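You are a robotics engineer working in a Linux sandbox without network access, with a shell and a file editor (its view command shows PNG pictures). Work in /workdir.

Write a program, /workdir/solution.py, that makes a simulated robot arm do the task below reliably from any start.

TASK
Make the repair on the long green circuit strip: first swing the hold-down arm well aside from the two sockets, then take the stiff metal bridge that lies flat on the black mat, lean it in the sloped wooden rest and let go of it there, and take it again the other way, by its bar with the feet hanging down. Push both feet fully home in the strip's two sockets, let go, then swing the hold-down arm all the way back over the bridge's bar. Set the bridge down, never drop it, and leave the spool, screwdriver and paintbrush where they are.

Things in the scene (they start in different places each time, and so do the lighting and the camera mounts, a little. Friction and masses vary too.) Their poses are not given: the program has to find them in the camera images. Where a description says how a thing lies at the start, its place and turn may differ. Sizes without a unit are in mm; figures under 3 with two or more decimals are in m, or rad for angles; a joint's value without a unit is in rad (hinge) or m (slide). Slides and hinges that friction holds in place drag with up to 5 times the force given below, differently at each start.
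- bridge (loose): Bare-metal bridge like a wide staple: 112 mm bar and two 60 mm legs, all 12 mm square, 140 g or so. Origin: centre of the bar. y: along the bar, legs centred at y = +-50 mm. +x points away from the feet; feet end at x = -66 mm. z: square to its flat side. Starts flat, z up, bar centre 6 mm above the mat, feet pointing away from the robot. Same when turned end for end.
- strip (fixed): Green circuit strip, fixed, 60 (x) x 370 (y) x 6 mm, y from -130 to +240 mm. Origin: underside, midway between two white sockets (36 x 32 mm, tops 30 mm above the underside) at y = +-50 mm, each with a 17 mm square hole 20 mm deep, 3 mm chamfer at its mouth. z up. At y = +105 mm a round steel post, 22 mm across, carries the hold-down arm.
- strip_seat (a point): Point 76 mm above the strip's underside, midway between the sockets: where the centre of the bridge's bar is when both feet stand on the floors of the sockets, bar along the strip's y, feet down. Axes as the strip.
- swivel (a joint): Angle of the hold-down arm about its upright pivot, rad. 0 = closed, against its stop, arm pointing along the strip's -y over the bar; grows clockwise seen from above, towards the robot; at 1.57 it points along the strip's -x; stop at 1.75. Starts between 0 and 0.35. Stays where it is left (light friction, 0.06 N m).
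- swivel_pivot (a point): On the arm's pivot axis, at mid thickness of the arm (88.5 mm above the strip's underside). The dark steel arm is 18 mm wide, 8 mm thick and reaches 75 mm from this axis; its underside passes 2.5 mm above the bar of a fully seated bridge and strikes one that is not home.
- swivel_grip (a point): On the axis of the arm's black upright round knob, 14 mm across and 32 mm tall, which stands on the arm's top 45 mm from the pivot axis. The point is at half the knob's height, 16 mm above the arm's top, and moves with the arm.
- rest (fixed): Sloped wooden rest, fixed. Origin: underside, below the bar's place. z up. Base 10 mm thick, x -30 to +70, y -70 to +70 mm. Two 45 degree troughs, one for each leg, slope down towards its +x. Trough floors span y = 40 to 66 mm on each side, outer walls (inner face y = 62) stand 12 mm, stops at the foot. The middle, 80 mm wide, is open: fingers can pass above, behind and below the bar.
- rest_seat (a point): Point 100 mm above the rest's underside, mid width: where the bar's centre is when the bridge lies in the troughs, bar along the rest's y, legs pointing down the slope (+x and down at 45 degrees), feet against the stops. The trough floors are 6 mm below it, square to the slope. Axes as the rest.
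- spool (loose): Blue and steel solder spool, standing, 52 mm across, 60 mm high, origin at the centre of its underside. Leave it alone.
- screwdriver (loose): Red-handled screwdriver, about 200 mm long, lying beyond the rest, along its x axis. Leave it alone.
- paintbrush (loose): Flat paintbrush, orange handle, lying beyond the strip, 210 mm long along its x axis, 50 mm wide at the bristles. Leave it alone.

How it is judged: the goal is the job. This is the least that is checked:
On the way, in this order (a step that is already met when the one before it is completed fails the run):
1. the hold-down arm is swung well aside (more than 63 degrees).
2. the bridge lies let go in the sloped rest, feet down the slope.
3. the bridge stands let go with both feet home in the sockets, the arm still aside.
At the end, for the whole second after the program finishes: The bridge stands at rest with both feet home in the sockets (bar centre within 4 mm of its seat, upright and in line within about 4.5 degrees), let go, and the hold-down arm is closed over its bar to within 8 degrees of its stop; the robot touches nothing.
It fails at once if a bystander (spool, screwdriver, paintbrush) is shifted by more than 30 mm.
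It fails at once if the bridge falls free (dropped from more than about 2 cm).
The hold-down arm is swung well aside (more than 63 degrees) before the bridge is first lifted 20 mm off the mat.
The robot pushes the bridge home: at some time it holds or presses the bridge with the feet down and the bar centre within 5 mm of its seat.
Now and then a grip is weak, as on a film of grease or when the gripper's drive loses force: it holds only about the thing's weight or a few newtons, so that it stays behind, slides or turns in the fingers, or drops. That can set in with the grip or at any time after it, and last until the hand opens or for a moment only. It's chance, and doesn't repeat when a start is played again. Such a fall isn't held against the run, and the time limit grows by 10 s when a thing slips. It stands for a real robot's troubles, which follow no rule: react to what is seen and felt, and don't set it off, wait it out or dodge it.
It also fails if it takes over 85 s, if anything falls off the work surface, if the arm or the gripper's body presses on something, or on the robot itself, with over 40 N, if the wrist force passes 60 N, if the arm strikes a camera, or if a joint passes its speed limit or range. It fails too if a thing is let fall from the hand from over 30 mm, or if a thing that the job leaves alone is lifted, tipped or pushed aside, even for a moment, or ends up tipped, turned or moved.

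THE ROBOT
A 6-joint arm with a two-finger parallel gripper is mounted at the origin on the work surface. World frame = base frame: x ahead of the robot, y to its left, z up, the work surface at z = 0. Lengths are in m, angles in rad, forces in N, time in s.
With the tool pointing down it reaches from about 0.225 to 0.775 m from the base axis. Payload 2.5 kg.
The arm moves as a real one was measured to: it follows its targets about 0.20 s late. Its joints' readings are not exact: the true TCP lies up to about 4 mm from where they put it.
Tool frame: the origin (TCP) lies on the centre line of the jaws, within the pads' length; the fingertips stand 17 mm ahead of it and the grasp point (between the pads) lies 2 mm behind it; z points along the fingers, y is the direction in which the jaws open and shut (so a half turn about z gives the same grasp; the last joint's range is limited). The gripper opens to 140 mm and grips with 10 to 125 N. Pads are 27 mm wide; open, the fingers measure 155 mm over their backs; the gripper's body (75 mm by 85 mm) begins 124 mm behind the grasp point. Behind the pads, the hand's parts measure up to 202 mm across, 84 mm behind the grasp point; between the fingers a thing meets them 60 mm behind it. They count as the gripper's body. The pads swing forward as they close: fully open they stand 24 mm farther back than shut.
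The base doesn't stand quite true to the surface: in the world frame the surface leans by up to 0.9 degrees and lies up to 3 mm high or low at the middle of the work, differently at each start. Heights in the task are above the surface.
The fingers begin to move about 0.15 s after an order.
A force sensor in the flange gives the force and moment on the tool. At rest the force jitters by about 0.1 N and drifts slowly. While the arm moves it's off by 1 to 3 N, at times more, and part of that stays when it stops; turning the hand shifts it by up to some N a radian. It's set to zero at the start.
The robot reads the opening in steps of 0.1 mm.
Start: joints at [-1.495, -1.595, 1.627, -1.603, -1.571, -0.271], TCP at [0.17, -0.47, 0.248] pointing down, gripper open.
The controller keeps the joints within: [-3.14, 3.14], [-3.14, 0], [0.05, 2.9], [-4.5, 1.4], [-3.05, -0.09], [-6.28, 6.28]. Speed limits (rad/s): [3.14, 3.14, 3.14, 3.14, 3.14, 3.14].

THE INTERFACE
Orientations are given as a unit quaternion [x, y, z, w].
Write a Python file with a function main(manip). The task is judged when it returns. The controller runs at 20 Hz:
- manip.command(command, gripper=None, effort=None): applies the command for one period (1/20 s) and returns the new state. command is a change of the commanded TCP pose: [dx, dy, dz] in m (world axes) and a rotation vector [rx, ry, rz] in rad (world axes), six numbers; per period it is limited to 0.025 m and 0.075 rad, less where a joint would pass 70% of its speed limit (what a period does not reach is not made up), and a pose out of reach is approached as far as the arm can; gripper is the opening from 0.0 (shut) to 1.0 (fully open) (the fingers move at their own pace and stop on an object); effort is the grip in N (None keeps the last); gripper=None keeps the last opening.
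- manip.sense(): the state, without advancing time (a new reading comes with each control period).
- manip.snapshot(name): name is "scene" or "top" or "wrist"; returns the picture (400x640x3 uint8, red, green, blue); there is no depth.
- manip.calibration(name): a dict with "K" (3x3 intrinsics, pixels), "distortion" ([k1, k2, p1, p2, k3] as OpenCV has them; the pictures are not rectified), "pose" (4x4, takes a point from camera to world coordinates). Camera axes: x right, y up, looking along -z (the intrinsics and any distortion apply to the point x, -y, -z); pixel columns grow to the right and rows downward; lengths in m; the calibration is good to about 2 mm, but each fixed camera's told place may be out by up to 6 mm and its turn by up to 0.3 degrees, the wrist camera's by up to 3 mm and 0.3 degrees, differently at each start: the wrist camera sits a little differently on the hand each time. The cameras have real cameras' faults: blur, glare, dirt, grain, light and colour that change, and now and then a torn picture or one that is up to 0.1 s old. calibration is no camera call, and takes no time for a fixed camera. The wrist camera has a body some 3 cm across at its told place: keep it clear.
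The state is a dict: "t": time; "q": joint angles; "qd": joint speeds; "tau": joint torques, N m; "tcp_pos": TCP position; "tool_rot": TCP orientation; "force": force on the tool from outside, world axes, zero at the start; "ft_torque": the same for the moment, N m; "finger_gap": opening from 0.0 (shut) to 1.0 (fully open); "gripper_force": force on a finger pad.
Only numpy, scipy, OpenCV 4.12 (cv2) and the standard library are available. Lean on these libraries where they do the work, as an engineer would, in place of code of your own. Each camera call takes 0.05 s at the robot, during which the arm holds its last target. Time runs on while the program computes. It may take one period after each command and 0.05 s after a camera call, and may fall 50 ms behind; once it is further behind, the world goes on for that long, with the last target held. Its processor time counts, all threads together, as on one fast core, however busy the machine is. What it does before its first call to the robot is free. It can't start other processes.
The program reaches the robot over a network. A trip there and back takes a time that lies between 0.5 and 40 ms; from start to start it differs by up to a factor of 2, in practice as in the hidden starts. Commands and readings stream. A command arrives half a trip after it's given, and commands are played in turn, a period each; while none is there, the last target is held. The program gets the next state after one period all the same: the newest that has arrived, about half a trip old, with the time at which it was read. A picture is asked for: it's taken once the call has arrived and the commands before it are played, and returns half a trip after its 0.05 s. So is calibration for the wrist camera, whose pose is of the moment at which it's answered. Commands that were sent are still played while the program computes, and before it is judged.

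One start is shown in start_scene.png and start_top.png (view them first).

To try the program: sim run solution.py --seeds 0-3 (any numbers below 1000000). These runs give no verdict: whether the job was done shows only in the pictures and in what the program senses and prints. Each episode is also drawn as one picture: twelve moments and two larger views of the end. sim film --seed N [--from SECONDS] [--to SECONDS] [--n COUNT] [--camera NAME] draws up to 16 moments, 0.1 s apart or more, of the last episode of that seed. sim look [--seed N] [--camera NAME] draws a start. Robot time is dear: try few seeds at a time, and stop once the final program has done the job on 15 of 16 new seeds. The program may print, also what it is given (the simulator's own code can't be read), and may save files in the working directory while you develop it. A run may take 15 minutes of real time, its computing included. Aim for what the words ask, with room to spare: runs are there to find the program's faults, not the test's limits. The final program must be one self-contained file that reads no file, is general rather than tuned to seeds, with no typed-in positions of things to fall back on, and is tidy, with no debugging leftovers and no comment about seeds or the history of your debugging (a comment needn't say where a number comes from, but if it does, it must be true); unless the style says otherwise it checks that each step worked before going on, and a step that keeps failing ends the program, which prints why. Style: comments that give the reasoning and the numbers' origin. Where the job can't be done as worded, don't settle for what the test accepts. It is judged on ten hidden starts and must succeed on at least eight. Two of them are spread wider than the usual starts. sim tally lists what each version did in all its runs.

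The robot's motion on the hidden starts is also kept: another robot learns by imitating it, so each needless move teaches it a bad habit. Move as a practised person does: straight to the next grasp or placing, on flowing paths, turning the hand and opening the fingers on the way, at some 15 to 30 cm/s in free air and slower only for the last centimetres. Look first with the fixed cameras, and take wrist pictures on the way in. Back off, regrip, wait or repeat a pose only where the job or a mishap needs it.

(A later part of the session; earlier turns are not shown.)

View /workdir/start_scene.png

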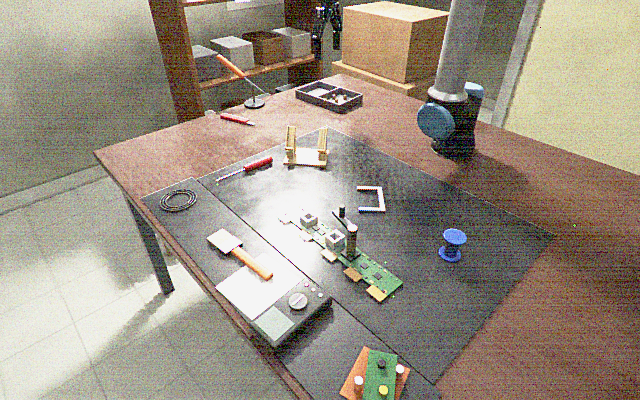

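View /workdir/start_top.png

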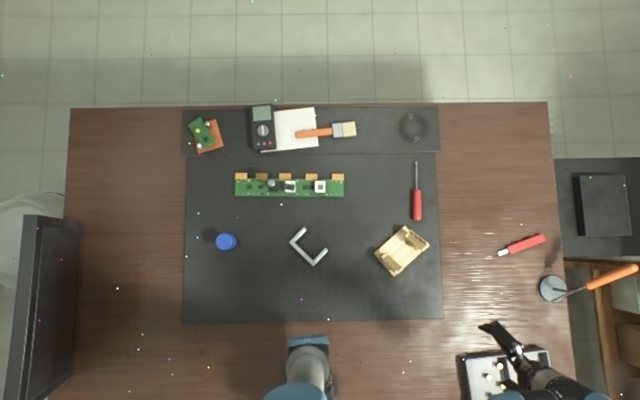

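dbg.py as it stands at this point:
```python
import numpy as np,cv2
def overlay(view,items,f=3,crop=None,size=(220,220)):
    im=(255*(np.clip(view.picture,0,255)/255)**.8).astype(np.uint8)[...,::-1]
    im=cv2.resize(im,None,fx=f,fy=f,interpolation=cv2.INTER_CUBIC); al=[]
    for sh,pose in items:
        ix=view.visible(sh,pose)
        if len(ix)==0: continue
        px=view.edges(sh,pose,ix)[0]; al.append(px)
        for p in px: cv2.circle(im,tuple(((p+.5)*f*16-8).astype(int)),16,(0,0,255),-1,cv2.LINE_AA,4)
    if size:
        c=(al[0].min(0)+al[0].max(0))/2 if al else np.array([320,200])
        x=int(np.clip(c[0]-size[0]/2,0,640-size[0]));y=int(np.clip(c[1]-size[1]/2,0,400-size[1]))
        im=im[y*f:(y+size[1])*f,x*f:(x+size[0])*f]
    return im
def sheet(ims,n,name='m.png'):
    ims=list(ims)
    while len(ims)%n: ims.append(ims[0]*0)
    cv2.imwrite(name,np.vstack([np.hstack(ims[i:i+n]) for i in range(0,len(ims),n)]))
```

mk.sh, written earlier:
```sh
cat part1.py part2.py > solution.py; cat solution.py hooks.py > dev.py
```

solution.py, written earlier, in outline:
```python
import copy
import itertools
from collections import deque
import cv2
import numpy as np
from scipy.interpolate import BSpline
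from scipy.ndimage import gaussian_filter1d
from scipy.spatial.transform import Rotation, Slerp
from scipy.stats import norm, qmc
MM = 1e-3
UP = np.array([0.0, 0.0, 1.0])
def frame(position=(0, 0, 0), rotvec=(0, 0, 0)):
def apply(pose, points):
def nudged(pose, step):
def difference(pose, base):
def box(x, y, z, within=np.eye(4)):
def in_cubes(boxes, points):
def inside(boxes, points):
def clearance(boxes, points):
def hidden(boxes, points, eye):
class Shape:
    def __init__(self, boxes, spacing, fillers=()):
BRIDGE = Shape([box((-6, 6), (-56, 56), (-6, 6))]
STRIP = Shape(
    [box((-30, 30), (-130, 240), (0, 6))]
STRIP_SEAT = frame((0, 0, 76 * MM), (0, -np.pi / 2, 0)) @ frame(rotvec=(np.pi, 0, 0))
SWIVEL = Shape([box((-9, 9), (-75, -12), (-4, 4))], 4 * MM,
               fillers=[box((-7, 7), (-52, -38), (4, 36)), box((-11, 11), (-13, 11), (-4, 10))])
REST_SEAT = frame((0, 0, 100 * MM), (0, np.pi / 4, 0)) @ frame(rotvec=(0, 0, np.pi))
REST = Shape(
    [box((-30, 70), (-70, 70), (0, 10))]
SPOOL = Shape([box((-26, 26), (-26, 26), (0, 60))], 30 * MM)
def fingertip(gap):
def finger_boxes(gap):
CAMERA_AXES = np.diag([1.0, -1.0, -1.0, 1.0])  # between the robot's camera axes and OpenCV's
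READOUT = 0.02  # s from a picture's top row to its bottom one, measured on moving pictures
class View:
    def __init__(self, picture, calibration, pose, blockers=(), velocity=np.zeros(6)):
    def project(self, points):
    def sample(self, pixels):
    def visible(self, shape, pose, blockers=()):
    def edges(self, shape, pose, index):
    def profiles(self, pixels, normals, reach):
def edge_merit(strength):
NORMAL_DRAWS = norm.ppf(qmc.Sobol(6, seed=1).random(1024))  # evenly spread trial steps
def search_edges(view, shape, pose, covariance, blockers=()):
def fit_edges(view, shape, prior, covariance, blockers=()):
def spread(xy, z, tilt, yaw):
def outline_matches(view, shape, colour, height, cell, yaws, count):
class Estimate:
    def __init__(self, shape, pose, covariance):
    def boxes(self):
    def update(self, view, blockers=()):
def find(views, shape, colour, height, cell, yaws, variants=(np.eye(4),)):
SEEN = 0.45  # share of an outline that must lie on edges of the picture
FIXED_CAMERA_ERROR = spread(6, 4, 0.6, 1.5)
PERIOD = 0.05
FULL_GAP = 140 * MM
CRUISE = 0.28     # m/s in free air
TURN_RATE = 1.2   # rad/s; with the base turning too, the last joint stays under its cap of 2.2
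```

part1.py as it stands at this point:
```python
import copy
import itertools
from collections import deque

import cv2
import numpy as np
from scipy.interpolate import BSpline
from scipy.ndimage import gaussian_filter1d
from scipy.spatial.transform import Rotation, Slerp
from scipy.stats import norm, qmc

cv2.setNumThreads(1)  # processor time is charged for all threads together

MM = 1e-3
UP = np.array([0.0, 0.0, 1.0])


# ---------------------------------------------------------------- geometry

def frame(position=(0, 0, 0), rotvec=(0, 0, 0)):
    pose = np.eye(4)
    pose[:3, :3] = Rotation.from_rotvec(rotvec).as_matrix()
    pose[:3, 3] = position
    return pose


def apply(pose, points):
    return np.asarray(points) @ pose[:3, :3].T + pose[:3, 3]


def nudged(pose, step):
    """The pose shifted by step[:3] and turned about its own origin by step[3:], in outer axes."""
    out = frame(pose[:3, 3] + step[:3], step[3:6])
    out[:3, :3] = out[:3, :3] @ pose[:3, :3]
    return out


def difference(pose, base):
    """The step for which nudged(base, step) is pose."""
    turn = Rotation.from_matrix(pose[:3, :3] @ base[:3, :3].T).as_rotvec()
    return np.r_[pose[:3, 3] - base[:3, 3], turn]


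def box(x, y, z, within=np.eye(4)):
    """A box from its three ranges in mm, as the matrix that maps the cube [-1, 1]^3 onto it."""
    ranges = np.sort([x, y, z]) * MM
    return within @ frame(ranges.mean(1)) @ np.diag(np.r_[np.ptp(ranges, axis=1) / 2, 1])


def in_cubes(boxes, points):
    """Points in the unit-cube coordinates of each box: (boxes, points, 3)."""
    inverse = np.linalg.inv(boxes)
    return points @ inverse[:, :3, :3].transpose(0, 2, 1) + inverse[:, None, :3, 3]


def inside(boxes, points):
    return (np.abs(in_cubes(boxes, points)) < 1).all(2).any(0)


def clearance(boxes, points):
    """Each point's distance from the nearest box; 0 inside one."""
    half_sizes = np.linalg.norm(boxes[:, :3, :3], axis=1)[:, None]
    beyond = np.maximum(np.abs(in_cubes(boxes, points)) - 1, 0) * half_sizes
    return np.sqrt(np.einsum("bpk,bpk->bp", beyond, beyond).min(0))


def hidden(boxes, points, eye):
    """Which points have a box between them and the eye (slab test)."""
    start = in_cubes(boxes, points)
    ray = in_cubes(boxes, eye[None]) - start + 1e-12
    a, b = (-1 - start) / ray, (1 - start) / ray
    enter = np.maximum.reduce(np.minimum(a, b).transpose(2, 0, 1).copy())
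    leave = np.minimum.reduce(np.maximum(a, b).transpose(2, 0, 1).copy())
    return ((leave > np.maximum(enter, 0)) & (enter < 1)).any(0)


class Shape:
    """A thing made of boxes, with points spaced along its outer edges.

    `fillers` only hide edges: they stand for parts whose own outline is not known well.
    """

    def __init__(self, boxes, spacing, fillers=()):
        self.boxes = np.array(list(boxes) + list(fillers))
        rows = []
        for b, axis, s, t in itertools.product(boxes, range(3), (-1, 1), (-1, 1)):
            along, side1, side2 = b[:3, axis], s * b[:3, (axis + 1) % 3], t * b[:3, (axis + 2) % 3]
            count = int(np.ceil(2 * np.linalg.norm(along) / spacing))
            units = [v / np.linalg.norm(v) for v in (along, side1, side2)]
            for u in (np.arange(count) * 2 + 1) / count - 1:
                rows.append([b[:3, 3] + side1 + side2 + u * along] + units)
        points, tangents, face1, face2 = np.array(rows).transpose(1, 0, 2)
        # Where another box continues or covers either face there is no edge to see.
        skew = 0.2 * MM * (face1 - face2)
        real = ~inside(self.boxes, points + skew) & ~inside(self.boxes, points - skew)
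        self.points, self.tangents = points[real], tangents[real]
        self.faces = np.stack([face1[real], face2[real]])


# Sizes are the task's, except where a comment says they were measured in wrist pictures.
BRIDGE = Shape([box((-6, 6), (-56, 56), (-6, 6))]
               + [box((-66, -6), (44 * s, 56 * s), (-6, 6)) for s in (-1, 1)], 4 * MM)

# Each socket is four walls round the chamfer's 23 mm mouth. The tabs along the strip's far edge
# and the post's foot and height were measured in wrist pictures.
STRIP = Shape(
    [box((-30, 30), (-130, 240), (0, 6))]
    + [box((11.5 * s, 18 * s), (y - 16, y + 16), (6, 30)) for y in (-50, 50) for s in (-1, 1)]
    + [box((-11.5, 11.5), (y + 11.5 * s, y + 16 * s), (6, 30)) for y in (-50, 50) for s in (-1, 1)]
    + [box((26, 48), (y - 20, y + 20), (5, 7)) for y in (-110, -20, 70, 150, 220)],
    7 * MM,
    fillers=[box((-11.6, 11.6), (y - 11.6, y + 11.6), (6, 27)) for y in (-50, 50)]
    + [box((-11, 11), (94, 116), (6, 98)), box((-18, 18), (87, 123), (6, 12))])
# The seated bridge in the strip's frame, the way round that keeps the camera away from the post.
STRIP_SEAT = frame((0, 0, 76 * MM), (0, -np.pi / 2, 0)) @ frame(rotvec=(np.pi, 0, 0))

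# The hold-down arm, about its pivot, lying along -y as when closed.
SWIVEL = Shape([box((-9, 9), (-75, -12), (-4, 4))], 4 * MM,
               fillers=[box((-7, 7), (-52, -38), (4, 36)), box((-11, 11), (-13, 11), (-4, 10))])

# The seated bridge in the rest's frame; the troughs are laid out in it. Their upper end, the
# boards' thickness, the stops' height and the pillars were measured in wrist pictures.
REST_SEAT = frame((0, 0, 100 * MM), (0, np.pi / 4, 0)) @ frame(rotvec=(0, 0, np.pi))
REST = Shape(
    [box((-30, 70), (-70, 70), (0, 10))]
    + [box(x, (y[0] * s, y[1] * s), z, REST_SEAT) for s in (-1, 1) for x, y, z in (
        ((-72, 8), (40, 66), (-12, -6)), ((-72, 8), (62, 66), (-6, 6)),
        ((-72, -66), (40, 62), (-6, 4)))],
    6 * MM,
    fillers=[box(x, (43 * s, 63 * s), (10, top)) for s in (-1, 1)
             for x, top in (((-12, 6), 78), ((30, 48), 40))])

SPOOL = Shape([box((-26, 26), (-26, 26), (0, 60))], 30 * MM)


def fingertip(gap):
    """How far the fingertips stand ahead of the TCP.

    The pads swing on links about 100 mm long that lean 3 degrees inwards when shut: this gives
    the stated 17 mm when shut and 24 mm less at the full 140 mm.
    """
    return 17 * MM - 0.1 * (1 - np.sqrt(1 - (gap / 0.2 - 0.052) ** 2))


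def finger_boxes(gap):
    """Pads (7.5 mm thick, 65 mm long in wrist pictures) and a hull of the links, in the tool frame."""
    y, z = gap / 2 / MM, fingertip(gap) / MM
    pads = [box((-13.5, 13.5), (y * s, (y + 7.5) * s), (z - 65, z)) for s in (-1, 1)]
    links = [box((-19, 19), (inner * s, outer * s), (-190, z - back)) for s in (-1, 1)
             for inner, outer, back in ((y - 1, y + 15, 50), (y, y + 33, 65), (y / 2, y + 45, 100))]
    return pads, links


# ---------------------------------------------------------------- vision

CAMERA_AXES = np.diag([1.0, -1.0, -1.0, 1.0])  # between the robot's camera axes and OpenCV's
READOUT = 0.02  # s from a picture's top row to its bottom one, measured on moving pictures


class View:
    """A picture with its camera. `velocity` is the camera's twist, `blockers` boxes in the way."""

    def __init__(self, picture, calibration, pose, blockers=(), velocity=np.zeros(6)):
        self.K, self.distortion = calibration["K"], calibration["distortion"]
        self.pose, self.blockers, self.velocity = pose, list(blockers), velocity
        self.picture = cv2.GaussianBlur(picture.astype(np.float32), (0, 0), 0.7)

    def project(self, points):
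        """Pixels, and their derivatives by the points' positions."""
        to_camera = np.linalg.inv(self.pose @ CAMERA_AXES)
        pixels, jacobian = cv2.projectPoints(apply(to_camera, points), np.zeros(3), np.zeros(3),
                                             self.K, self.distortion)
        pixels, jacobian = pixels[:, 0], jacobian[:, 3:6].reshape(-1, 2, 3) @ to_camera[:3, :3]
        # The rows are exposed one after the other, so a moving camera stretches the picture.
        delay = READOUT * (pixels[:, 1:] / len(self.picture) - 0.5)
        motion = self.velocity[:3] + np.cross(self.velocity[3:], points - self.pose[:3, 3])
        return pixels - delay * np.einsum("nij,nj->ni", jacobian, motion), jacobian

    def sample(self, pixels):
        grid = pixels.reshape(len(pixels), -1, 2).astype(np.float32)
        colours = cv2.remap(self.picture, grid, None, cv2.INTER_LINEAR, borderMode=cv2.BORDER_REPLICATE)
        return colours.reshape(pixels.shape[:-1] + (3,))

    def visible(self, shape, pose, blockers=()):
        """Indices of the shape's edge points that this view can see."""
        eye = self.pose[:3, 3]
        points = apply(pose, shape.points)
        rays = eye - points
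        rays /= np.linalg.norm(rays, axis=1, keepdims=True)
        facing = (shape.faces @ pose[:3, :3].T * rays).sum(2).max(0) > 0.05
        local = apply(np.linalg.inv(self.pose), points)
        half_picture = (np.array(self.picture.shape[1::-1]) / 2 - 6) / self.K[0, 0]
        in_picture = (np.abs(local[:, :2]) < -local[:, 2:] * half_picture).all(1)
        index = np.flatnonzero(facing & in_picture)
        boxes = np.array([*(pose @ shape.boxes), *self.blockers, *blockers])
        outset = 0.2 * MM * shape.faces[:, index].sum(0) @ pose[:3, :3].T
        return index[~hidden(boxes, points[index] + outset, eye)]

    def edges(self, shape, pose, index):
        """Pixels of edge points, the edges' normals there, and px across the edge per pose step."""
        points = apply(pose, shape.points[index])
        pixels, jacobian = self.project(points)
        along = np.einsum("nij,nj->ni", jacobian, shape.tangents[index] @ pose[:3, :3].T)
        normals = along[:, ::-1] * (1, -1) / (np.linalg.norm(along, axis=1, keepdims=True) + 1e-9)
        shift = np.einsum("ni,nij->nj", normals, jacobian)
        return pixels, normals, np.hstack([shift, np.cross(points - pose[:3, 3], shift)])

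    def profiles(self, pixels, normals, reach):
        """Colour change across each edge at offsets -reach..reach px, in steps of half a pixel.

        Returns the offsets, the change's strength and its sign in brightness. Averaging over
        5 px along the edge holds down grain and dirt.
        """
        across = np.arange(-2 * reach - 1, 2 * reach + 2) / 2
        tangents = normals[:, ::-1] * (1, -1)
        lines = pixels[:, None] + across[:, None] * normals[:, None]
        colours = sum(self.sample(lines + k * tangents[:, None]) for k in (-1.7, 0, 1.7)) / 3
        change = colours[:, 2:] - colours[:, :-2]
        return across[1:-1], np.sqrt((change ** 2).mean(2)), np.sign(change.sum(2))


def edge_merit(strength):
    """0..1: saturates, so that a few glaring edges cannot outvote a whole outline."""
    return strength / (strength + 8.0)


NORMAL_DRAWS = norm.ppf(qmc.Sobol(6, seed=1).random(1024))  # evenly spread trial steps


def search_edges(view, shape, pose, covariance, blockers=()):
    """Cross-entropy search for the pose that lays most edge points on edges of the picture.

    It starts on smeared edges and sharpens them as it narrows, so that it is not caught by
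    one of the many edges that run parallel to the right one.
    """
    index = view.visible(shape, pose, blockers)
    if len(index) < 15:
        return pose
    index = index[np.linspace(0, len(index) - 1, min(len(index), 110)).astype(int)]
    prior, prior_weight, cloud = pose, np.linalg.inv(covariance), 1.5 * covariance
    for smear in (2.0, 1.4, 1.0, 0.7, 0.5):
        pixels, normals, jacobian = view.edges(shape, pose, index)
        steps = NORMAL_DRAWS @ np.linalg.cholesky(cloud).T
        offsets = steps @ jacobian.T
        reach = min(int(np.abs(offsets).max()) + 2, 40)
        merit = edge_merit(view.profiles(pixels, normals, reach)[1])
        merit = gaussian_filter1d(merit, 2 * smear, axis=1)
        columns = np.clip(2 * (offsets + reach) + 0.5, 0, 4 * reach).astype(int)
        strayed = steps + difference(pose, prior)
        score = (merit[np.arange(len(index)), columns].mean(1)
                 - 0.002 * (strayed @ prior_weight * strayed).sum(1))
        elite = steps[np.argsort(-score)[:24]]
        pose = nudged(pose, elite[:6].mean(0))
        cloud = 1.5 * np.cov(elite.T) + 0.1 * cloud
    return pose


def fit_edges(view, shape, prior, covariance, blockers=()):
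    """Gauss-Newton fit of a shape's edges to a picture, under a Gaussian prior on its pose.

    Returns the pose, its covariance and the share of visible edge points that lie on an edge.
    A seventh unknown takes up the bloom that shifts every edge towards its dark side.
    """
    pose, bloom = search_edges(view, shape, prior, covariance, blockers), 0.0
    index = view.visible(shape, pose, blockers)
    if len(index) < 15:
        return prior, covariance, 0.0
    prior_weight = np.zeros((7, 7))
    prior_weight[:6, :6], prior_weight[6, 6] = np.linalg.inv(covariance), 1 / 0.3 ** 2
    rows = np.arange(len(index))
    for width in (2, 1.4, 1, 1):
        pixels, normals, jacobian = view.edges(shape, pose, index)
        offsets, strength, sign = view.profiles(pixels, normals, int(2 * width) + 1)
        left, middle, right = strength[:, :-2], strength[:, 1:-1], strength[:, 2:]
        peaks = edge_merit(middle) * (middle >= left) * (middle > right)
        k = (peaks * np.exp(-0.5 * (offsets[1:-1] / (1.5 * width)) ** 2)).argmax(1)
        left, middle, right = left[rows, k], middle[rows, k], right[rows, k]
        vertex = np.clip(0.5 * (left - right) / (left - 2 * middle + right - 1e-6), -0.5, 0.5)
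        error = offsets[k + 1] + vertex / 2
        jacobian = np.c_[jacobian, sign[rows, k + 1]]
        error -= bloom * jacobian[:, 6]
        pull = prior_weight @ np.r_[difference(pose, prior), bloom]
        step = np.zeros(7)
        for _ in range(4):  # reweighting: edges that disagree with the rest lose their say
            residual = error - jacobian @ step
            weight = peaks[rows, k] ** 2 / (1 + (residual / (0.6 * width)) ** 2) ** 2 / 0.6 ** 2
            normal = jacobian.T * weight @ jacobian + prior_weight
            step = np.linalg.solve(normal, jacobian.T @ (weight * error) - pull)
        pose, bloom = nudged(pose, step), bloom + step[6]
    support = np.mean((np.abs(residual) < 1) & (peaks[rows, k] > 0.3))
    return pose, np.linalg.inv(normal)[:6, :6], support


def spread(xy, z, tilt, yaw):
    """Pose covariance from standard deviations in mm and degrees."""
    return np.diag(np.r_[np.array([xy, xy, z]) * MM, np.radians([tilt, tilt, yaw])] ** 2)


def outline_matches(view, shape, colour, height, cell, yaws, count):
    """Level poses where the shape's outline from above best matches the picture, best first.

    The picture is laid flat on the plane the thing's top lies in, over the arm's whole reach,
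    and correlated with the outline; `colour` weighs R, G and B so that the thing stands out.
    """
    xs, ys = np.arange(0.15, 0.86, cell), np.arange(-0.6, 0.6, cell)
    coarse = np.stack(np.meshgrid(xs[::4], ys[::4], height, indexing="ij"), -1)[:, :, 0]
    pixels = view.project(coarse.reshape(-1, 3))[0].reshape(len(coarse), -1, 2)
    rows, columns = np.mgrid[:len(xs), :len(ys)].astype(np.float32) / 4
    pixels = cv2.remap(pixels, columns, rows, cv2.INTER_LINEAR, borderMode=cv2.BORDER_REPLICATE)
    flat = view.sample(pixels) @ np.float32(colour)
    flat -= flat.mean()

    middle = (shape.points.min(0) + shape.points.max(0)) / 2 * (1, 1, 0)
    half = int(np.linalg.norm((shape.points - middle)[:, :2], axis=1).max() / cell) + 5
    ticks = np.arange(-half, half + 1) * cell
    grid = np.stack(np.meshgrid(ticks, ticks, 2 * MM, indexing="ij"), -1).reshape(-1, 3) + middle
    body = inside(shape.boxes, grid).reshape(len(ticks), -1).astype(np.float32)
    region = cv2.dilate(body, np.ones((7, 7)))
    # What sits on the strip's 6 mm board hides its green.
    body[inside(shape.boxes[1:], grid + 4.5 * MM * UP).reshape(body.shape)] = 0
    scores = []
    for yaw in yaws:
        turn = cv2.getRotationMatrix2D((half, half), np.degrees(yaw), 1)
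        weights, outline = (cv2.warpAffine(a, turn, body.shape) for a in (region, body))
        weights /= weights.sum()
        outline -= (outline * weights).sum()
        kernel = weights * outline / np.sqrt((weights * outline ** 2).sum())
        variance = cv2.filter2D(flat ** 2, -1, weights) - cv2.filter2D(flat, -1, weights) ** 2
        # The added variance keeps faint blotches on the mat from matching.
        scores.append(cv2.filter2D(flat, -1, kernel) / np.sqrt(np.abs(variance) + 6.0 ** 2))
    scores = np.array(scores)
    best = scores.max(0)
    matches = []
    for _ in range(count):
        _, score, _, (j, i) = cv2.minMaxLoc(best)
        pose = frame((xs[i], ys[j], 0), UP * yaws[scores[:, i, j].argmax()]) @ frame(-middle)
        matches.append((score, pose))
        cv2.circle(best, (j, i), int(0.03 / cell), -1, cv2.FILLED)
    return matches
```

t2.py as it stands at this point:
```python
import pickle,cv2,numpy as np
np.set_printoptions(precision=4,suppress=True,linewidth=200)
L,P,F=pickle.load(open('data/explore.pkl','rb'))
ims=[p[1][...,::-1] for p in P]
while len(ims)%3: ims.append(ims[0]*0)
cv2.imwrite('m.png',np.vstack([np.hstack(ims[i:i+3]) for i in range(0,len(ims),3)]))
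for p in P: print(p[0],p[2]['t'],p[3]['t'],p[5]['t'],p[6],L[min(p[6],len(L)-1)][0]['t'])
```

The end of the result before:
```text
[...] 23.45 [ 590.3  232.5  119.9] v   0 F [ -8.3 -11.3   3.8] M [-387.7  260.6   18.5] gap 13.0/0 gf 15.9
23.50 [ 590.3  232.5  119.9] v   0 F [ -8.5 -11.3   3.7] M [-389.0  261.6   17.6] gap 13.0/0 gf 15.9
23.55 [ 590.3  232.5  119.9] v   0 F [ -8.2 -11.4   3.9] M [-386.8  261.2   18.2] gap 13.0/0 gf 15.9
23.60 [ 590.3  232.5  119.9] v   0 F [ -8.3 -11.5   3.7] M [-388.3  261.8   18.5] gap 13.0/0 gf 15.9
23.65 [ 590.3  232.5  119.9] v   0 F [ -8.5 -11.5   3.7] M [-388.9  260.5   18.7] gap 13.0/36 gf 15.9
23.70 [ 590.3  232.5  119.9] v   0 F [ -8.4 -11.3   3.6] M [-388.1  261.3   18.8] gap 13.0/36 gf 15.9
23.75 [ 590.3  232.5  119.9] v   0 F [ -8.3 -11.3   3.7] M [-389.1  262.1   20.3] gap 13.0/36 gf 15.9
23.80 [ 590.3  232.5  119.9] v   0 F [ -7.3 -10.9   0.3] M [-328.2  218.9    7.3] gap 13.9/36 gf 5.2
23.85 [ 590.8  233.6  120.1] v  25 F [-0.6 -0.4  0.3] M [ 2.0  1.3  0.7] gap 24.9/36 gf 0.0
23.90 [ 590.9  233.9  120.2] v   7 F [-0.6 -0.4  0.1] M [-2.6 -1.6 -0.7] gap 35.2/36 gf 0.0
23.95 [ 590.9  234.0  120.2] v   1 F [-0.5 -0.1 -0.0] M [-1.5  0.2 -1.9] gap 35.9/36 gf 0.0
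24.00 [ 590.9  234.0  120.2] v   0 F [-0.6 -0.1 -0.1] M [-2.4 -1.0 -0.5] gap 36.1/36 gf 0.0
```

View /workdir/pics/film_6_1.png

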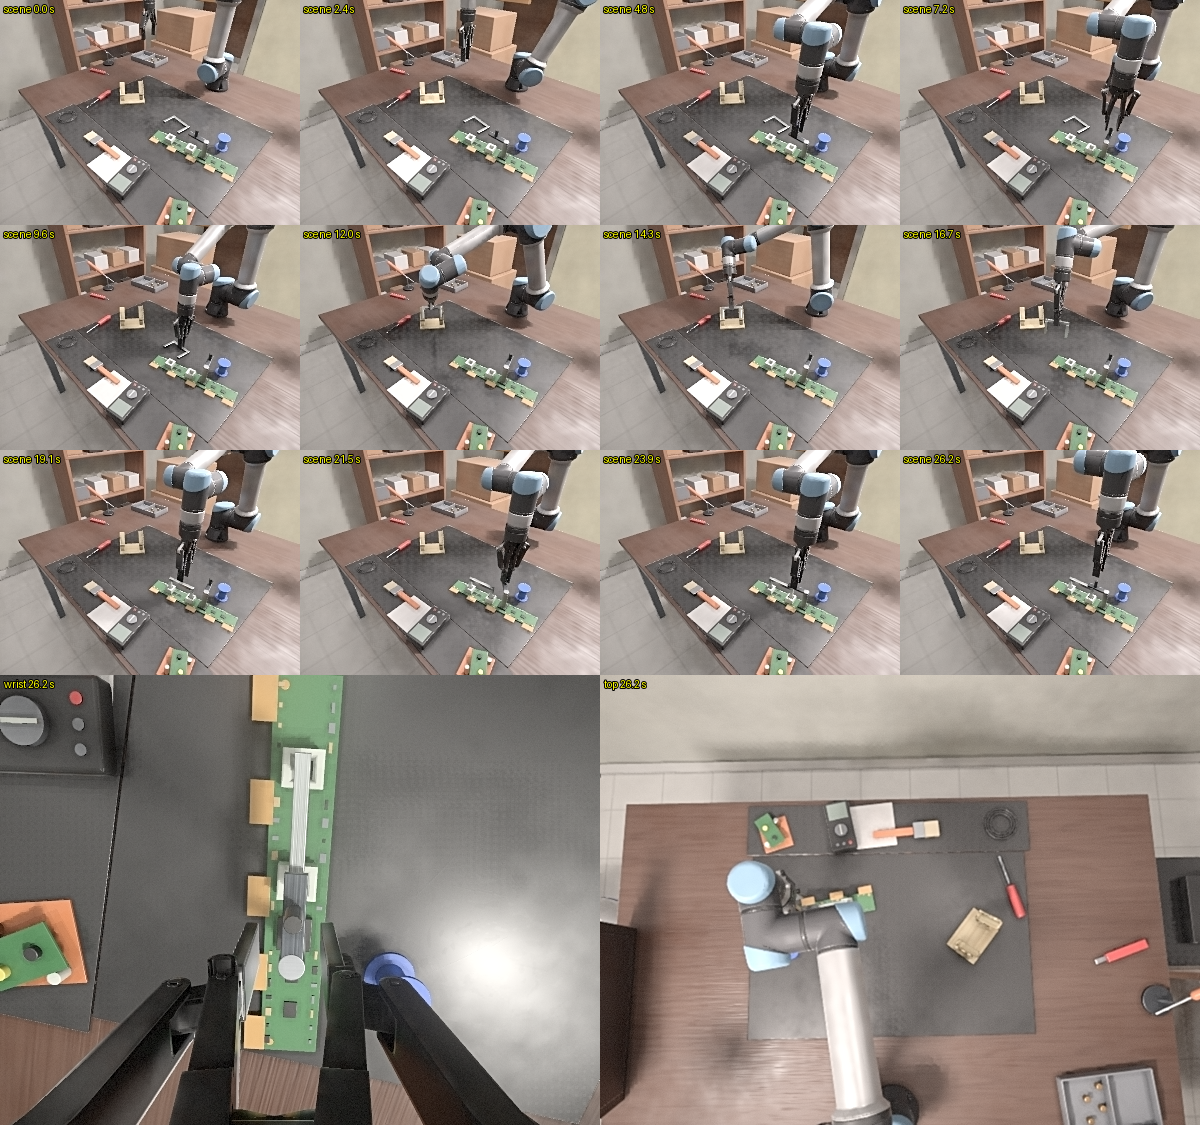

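```bash
cd /workdir; python3 - <<'E'
s=open('part1.py').read()
s=s.replace("for s in (-1, 1)], 4 * MM)","for s in (-1, 1)], 3 * MM)")
s=s.replace("((y - 1, y + 15, 50), (y, y + 33, 65), (y / 2, y + 45, 100))","((y, y + 15, 50), (y, y + 33, 65), (y / 2 + 3, y + 45, 100))")
s=s.replace('''.sum(2).max(0) > 0.05
''','''.sum(2).max(0) > 0.05
        facing &= np.abs((shape.tangents @ pose[:3, :3].T * rays).sum(1)) < 0.95  # not seen end-on
''')
s=s.replace("support = np.mean((np.abs(residual) < 1) & (peaks[rows, k] > 0.3))","support = np.mean((np.abs(residual) < 1) * peaks[rows, k])")
s=s.replace("Returns the pose, its covariance and the share of visible edge points that lie on an edge.","Returns the pose, its covariance and its support: the mean merit of the edges it lies on.")
open('part1.py','w').write(s)
E
cat > t8.py <<'E'
from solution import *
import solution as S,pickle,sys
np.set_printoptions(precision=1,suppress=True,linewidth=200)
D=pickle.load(open('data/r_2142021.pkl','rb'))
for x in D['fits']:
    if x['name']=='HAND': pads,links=finger_boxes(.14);sh=Shape(pads,3*MM,links)
    else: sh=getattr(S,x['name'])
    v=View(x['raw'],{'K':x['K'],'distortion':x['dist']},x['pose'],x['blk'],x['vel'])
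    p,C,su=fit_edges(v,sh,x['prior'],x['cov'])
    wrong=[fit_edges(v,sh,nudged(x['prior'],np.array([dx,dy,0,0,0,0])),x['cov'])[2] for dx,dy in((.04,0),(-.04,0),(0,.05),(0,-.05))]
    print('%.1f'%x['t'],x['name'],x['by'],p[:3,3]*1e3,'%.2f'%su,np.array(wrong)*100)
L,P,F=pickle.load(open('data/explore.pkl','rb'))
def tp(s): return frame(s['tcp_pos'],Rotation.from_quat(s['tool_rot']).as_rotvec())
cal=P[0][4]; mount=frame((.0022,.0018,.0005))@np.linalg.inv(tp(P[0][3]))@cal['pose']
for i in(11,12,13,14):
    T=tp(P[i][3]);v=View(P[i][1],cal,T@mount,T@np.vstack(finger_boxes(.056)))
    r=fit_edges(v,REST,frame((.491,-.272,.004),(0,0,.9)),spread(3,3,.5,1))
    print('empty',r[2],fit_edges(v,BRIDGE,r[0]@REST_SEAT,spread(2,2,1,1),r[0]@REST.boxes)[2])
for i in(2,6):
    T=tp(P[i][3]);v=View(P[i][1],cal,T@mount,T@np.vstack(finger_boxes(.056)))
    r=fit_edges(v,STRIP,frame((.598,.175,.00),(0,0,.18)),spread(3,3,.5,1))
    print('empty strip',r[2],fit_edges(v,BRIDGE,r[0]@STRIP_SEAT,spread(2,5,2,1),r[0]@STRIP.boxes)[2])
E
sh mk.sh; python3 t8.py
```

```text
0.3 STRIP find [591.8 186.   -0.3] 0.71 [71.1 71.8 44.2 41.6]
0.3 STRIP find [598.  173.8  -0.5] 0.75 [75.1 74.8 34.6 37.9]
0.3 REST find [ 486.3 -263.4    0.6] 0.60 [61.5 58.6 35.5 37.8]
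0.3 REST find [ 493.2 -274.9    0.9] 0.66 [66.5 67.4 67.8 66.3]
0.3 REST find [ 510.9 -232.    -0.1] 0.51 [51.1 50.8 29.6 51.2]
0.3 REST find [ 518.  -243.3    0.7] 0.60 [59.5 39.  38.8 57.6]
0.5 BRIDGE find [462.3  86.8   6.3] 0.87 [87.5 87.4 87.4 87.4]
0.5 BRIDGE find [469.2  76.    6.3] 0.66 [65.7 66.  41.8 66.2]
0.5 HAND calibrate_mount [-3.  -0.3  2.3] 0.28 [ 9.5 20.4 20.  11.4]
3.8 STRIP update [596.6 172.6  -0.2] 0.63 [63.  38.1 49.6 33.1]
3.9 SWIVEL see_strip [580.6 280.2  87.5] 0.00 [ 0.  31.   0.  20.7]
4.2 STRIP update [597.8 174.   -0.4] 0.66 [13.3 11.2 16.1 26.6]
4.3 SWIVEL see_strip [579.5 277.8  88.2] 0.66 [25.2 23.5 30.4 23.2]
8.0 BRIDGE update [468.8  76.4   9.5] 0.70 [72.7 12.  22.5 72.7]
8.4 BRIDGE update [468.9  76.9   9.9] 0.81 [17.1 20.3  6.2 10.5]
11.1 REST update [ 491.9 -269.8    4.9] 0.48 [27.2 17.   9.2 49. ]
11.2 BRIDGE update [ 0.4 -0.  14.9] 0.39 [15.7 12.2 10.9  8.7]
11.5 REST update [ 492.3 -271.2    5.7] 0.62 [11.2 16.5 11.  13.5]
11.5 BRIDGE update [ 0.6 -0.1 14.4] 0.50 [26.7 11.2 15.8 14.5]
14.4 REST update [ 489.9 -272.7    3.6] 0.56 [ 8.7 18.7  6.5 15.5]
14.5 BRIDGE update [ 491.7 -271.6  103.2] 0.75 [ 4.4 16.4  3.9  9.4]
17.2 STRIP update [597.1 174.7  -0.5] 0.68 [13.  17.9 15.2 26.8]
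17.2 BRIDGE update [-0.8  0.3 -1.7] 0.47 [16.7 32.6  4.5  4.7]
17.6 STRIP update [597.6 173.4   0.8] 0.70 [12.   5.8 17.8 11.6]
17.6 BRIDGE update [-1.  -0.1 -1.7] 0.68 [33.7 22.2  3.8  4.9]
empty 0.6337999 0.3094012
empty 0.65565366 0.24953997
empty 0.59167767 0.2604447
empty 0.67369926 0.4310936
empty strip 0.6622595 0.3001642
empty strip 0.678325 0.25549027
```

```bash
cd /workdir; for s in $(seq 100 129); do f=$(sim look --seed $s --camera wrist | awk '{print $2}'); mv $f looks/wrist_$s.png; done
cat > t9.py <<'E'
from solution import *
import solution as S,pickle,sys,glob
from dbg import *
np.set_printoptions(precision=1,suppress=True,linewidth=200,floatmode='fixed',sign=' ')
L,P,F=pickle.load(open('data/explore.pkl','rb'))
def tp(s): return frame(s['tcp_pos'],Rotation.from_quat(s['tool_rot']).as_rotvec())
cal=P[0][4]; mount=np.linalg.inv(tp(P[0][3]))@cal['pose']
pads,links=finger_boxes(.14006);sh=Shape(pads,3*MM,links)
rng=np.random.default_rng(0);ims=[];R=[]
for f in sorted(glob.glob('looks/wrist*')):
    v=View(cv2.imread(f)[...,::-1],cal,mount)
    r=fit_edges(v,sh,np.eye(4),spread(2,2,.2,.2))
    b=max((fit_edges(v,sh,frame(rng.normal(size=3)*.0015),spread(2,2,.2,.2)) for k in range(8)),key=lambda r:r[2])
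    print(f[-7:-4],r[0][:3,3]*1e3,'%.2f'%r[2],b[0][:3,3]*1e3,'%.2f'%b[2],'%.1f'%(np.linalg.norm(b[0][:3,3])*1e3));R.append(b[0][:3,3]*1e3)
    im=overlay(v,[(sh,b[0])],f=4,size=None);ims.append(np.hstack([im[860:1260,560:880],im[860:1260,1640:1960]]))
print(np.mean(R,0),np.std(R,0))
sheet(ims[:12],3)
E
python3 t9.py
```

View /workdir/m.png

```text
100 [-1.4  0.2 -1.1] 0.34 [-3.1  0.3 -0.3] 0.39 3.2
101 [-1.2  0.6 -1.5] 0.35 [-3.1  2.1  2.7] 0.38 4.6
102 [-0.0 -1.3  0.3] 0.16 [-0.0 -1.2 -2.0] 0.17 2.3
103 [-2.0  1.6 -0.1] 0.47 [-2.0  1.5 -0.3] 0.47 2.6
104 [-2.1  0.2 -0.1] 0.34 [-2.1  0.1 -0.2] 0.35 2.2
105 [-0.1  2.9 -1.8] 0.42 [-0.1  2.9 -1.9] 0.44 3.5
106 [ 0.4 -0.2 -1.6] 0.49 [ 0.4 -0.2 -1.7] 0.49 1.8
107 [-0.4  0.8  1.3] 0.51 [-0.4  0.8  1.2] 0.52 1.5
108 [-2.3  0.2  0.6] 0.35 [-2.1  0.2  0.3] 0.37 2.1
109 [ 1.0  3.0 -1.4] 0.39 [ 1.0  3.0 -1.1] 0.40 3.3
110 [-1.6  0.3 -1.9] 0.35 [-1.9  0.2 -1.8] 0.35 2.6
111 [-0.6  0.6 -1.4] 0.37 [-0.7  0.6 -1.5] 0.38 1.7
112 [ 0.6  2.1 -2.3] 0.32 [ 0.5  2.1 -2.3] 0.33 3.1
113 [ 1.9  0.7 -0.4] 0.43 [ 1.9  0.7 -0.6] 0.43 2.1
114 [-1.5  0.4  0.9] 0.48 [-1.4  0.4  0.8] 0.49 1.7
115 [ 2.5  0.2  1.2] 0.35 [ 2.5  0.2  1.3] 0.35 2.8
116 [ 2.1 -1.6  0.2] 0.38 [ 2.6 -1.5  0.4] 0.47 3.0
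117 [ 2.3  0.8  0.5] 0.27 [ 2.2  0.9  0.8] 0.28 2.5
118 [-0.7 -0.8  0.8] 0.35 [-0.3 -0.8  1.4] 0.44 1.6
119 [-2.6  0.7 -2.8] 0.30 [-2.9  0.6 -2.3] 0.37 3.8
120 [ 1.5 -1.2 -1.2] 0.40 [ 0.7 -1.3 -0.2] 0.45 1.5
121 [ 2.8  2.4 -2.6] 0.34 [ 2.7  2.4 -2.4] 0.35 4.3
122 [-1.7  0.9 -0.0] 0.24 [-1.9  0.6  0.9] 0.26 2.2
123 [-1.5 -0.1 -1.5] 0.38 [-1.3  0.1 -1.9] 0.44 2.3
124 [-1.9  0.6  0.2] 0.44 [-2.0  0.7 -0.1] 0.44 2.1
125 [-1.1  0.0  1.8] 0.36 [-1.1  0.1  1.3] 0.38 1.7
126 [-1.0 -0.4  0.0] 0.51 [-1.1 -0.4  0.4] 0.54 1.2
127 [ 0.1 -0.7 -1.0] 0.31 [ 0.0 -0.7 -0.8] 0.32 1.0
128 [ 1.4  1.7 -0.6] 0.46 [ 1.4  1.7 -0.4] 0.48 2.3
129 [-1.8 -0.7  0.5] 0.39 [-1.9 -0.7  0.5] 0.40 2.0
[-0.4  0.5 -0.3] [ 1.7  1.2  1.3]
```

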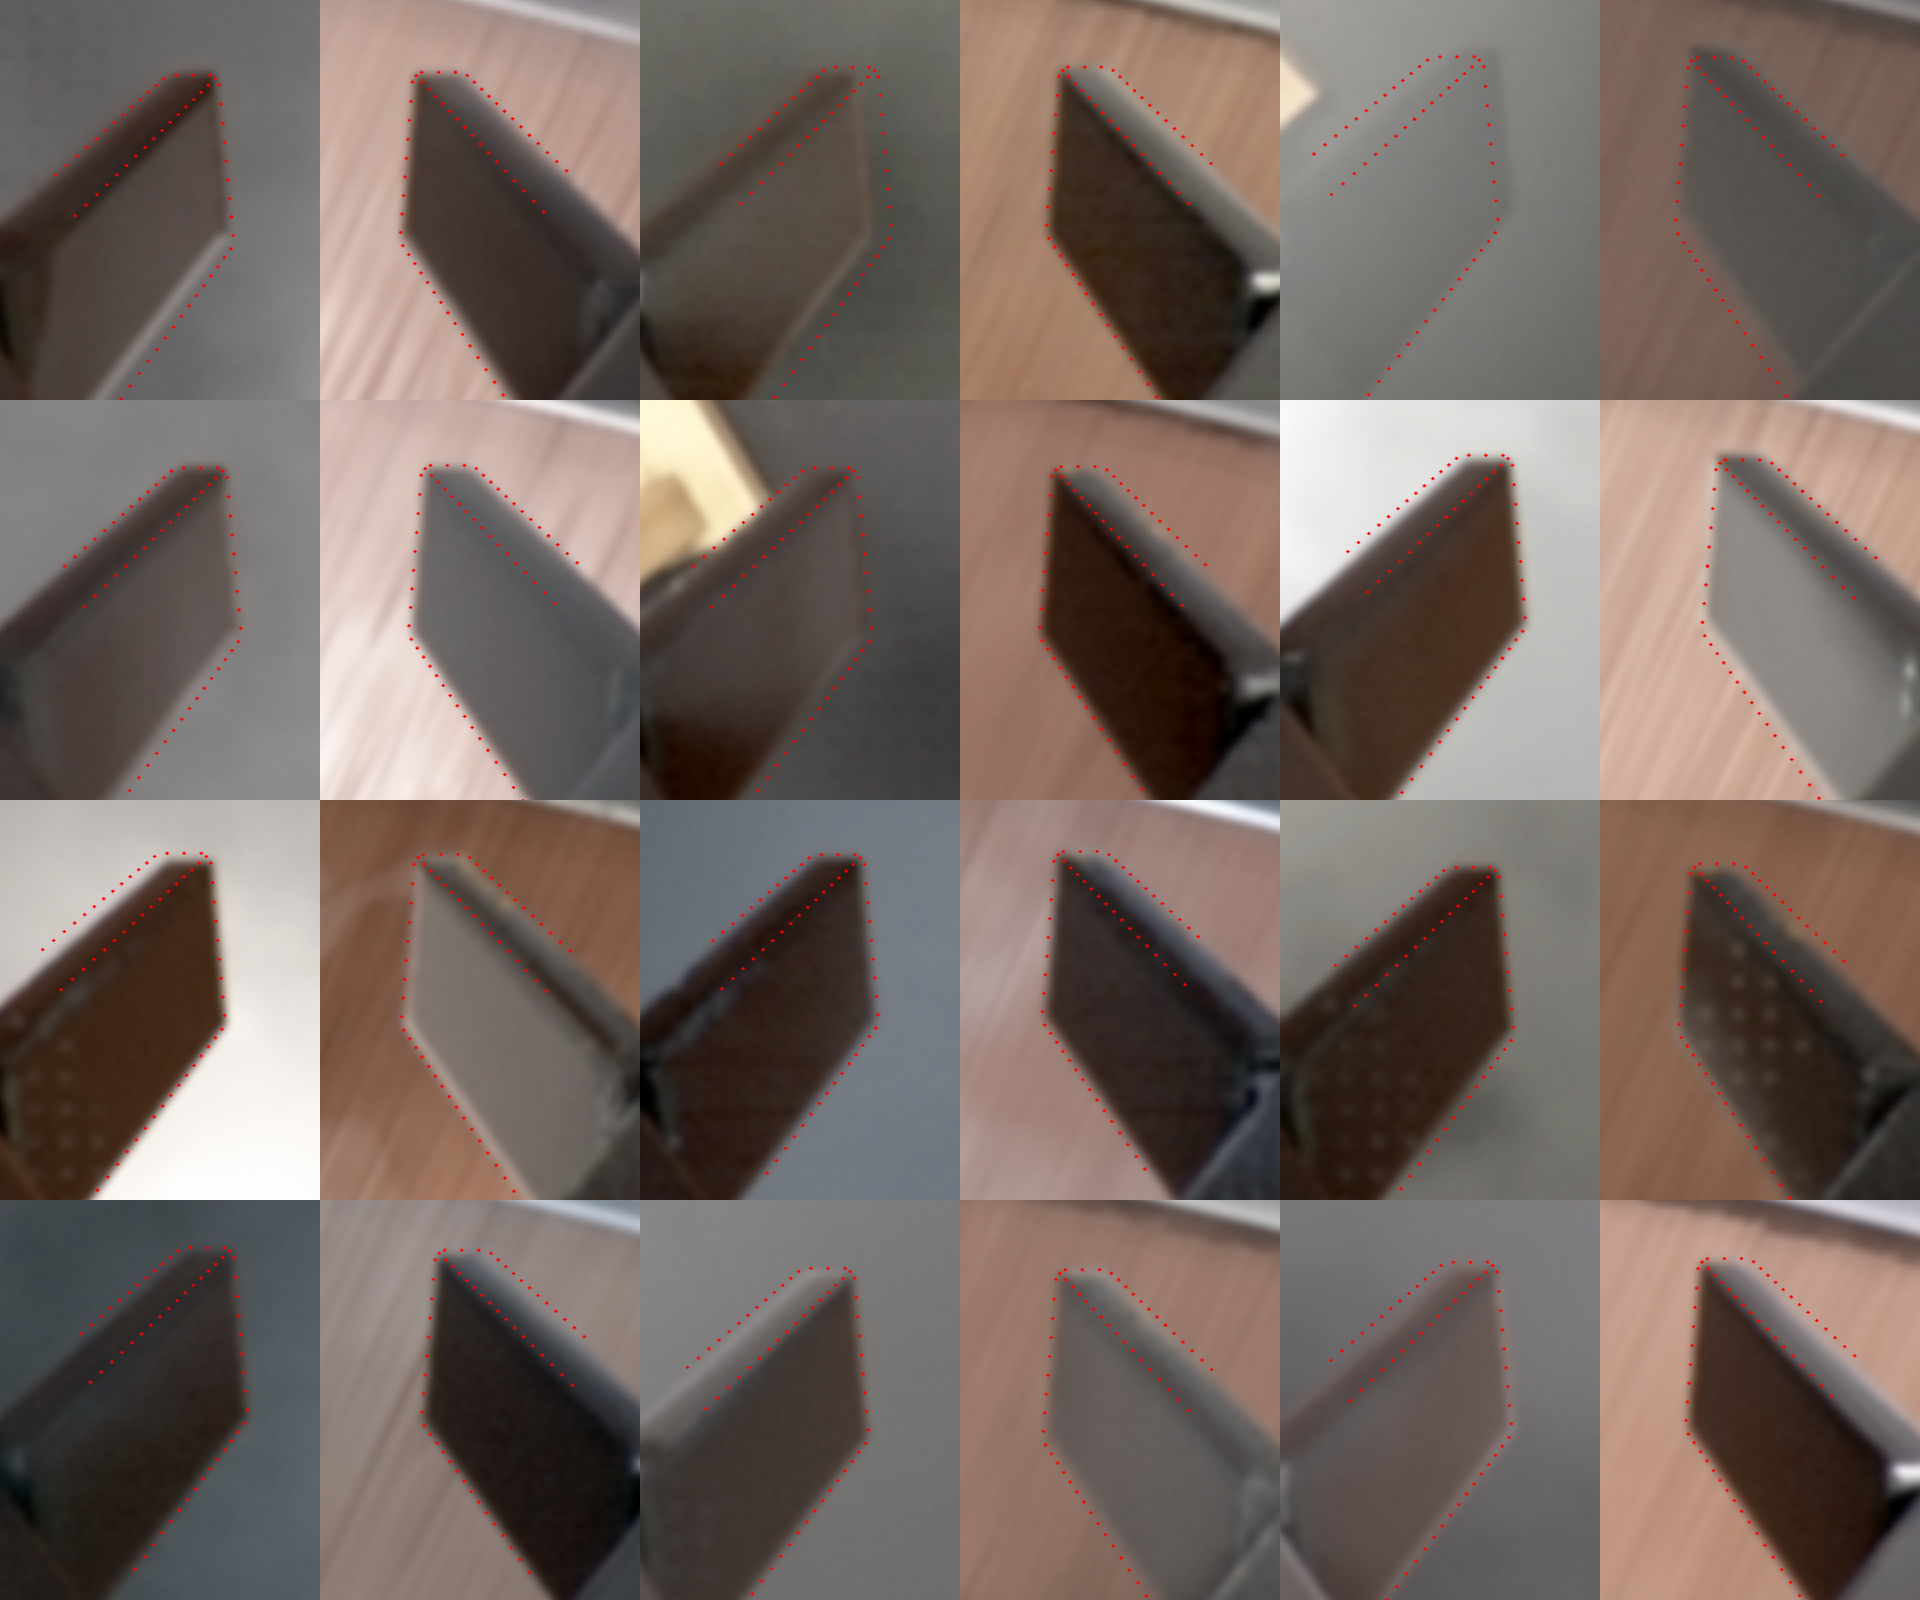

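```bash
cd /workdir; cat > t10.py <<'E'
exec(open('t9.py').read().split("pads,links=")[0])
from multiprocessing import Pool
V=[View(cv2.imread(f)[...,::-1],cal,mount) for f in sorted(glob.glob('looks/wrist*'))]
def ev(a):
    w,th,dy,sil=a
    y=70.03+dy;z=fingertip(.14006)/MM
    pads=[box((-w/2,w/2),(y*s,(y+th)*s),(z-65,z)) for s in(-1,1)]
    sh=Shape(pads,2*MM,finger_boxes(.14006)[1])
    if sil:
        keep=~((sh.points[:,0]>w/2*MM-1e-5)&(np.abs(sh.points[:,1])<y*MM+1e-5)&(np.abs(sh.tangents[:,2])>.9))
        sh.points,sh.tangents,sh.faces=sh.points[keep],sh.tangents[keep],sh.faces[:,keep]
    r=[fit_edges(v,sh,np.eye(4),spread(1.7,1.7,.15,.15)) for v in V];p=np.array([x[0][:3,3]*1e3 for x in r])
    return a,'%.3f'%np.mean([x[2] for x in r]),p.mean(0),p.std(0),np.sort(np.linalg.norm(p,axis=1))[-4:]
with Pool(4) as P_:
    for o in P_.map(ev,[(w,th,dy,1) for w in(27,26,25.5,25) for th in(7.5,6.8,6) for dy in(0,.4)]+[(26,6.8,0,0)]): print(*o)
E
OPENBLAS_NUM_THREADS=1 python3 t10.py
```

```text
(27, 7.5, 0, 1) 0.504 [-0.4  0.6 -0.1] [ 1.5  1.1  1.3] [ 3.1  3.2  3.7  4.6]
(27, 7.5, 0.4, 1) 0.521 [-0.7  0.6  0.7] [ 1.4  1.1  1.4] [ 3.6  3.7  4.2  4.4]
(27, 6.8, 0, 1) 0.536 [-0.2  0.6 -0.3] [ 1.4  1.1  1.2] [ 3.1  3.2  3.3  4.3]
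(27, 6.8, 0.4, 1) 0.540 [-0.6  0.6  0.5] [ 1.4  1.1  1.2] [ 3.2  3.2  3.8  4.1]
(27, 6, 0, 1) 0.557 [ 0.1  0.6 -0.7] [ 1.4  1.1  1.2] [ 3.4  3.4  3.6  3.8]
(27, 6, 0.4, 1) 0.566 [-0.4  0.5  0.2] [ 1.4  1.1  1.1] [ 3.1  3.2  3.4  3.5]
(26, 7.5, 0, 1) 0.571 [-0.3  0.6 -0.6] [ 1.4  1.1  1.2] [ 3.2  3.2  3.4  4.0]
(26, 7.5, 0.4, 1) 0.573 [-0.7  0.5  0.3] [ 1.4  1.1  1.2] [ 3.1  3.2  3.7  3.9]
(26, 6.8, 0, 1) 0.588 [-0.2  0.6 -0.9] [ 1.4  1.1  1.1] [ 3.3  3.5  3.6  4.2]
(26, 6.8, 0.4, 1) 0.591 [-0.6  0.5  0.0] [ 1.4  1.2  1.1] [ 3.1  3.3  3.3  4.0]
(26, 6, 0, 1) 0.613 [ 0.0  0.6 -1.2] [ 1.4  1.2  1.3] [ 3.7  3.8  4.1  4.4]
(26, 6, 0.4, 1) 0.618 [-0.4  0.5 -0.3] [ 1.4  1.2  1.3] [ 3.1  3.2  3.5  3.9]
(25.5, 7.5, 0, 1) 0.572 [-0.4  0.5 -0.8] [ 1.4  1.1  1.1] [ 3.2  3.4  3.6  4.2]
(25.5, 7.5, 0.4, 1) 0.573 [-0.8  0.5  0.1] [ 1.4  1.2  1.1] [ 3.0  3.3  3.3  4.0]
(25.5, 6.8, 0, 1) 0.604 [-0.2  0.5 -1.1] [ 1.5  1.2  1.2] [ 3.5  3.6  3.9  4.5]
(25.5, 6.8, 0.4, 1) 0.605 [-0.6  0.5 -0.2] [ 1.5  1.2  1.2] [ 3.2  3.4  3.5  4.1]
(25.5, 6, 0, 1) 0.622 [ 0.1  0.5 -1.5] [ 1.5  1.2  1.3] [ 4.0  4.1  4.4  4.7]
(25.5, 6, 0.4, 1) 0.624 [-0.4  0.5 -0.6] [ 1.5  1.2  1.3] [ 3.1  3.4  3.7  4.3]
(25, 7.5, 0, 1) 0.572 [-0.4  0.5 -1.1] [ 1.5  1.2  1.1] [ 3.4  3.6  3.8  4.4]
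(25, 7.5, 0.4, 1) 0.575 [-0.9  0.5 -0.1] [ 1.5  1.2  1.1] [ 3.1  3.4  3.7  4.2]
(25, 6.8, 0, 1) 0.608 [-0.2  0.5 -1.3] [ 1.5  1.2  1.3] [ 3.8  3.8  4.1  4.6]
(25, 6.8, 0.4, 1) 0.607 [-0.6  0.5 -0.4] [ 1.5  1.2  1.3] [ 3.1  3.3  3.6  4.2]
(25, 6, 0, 1) 0.618 [ 0.1  0.5 -1.8] [ 1.5  1.2  1.3] [ 4.2  4.4  4.6  5.0]
(25, 6, 0.4, 1) 0.614 [-0.3  0.5 -0.9] [ 1.5  1.2  1.4] [ 3.3  3.6  3.9  4.5]
(26, 6.8, 0, 0) 0.465 [-0.2  0.6 -0.8] [ 1.4  1.1  1.2] [ 3.4  3.6  3.7  4.2]
```

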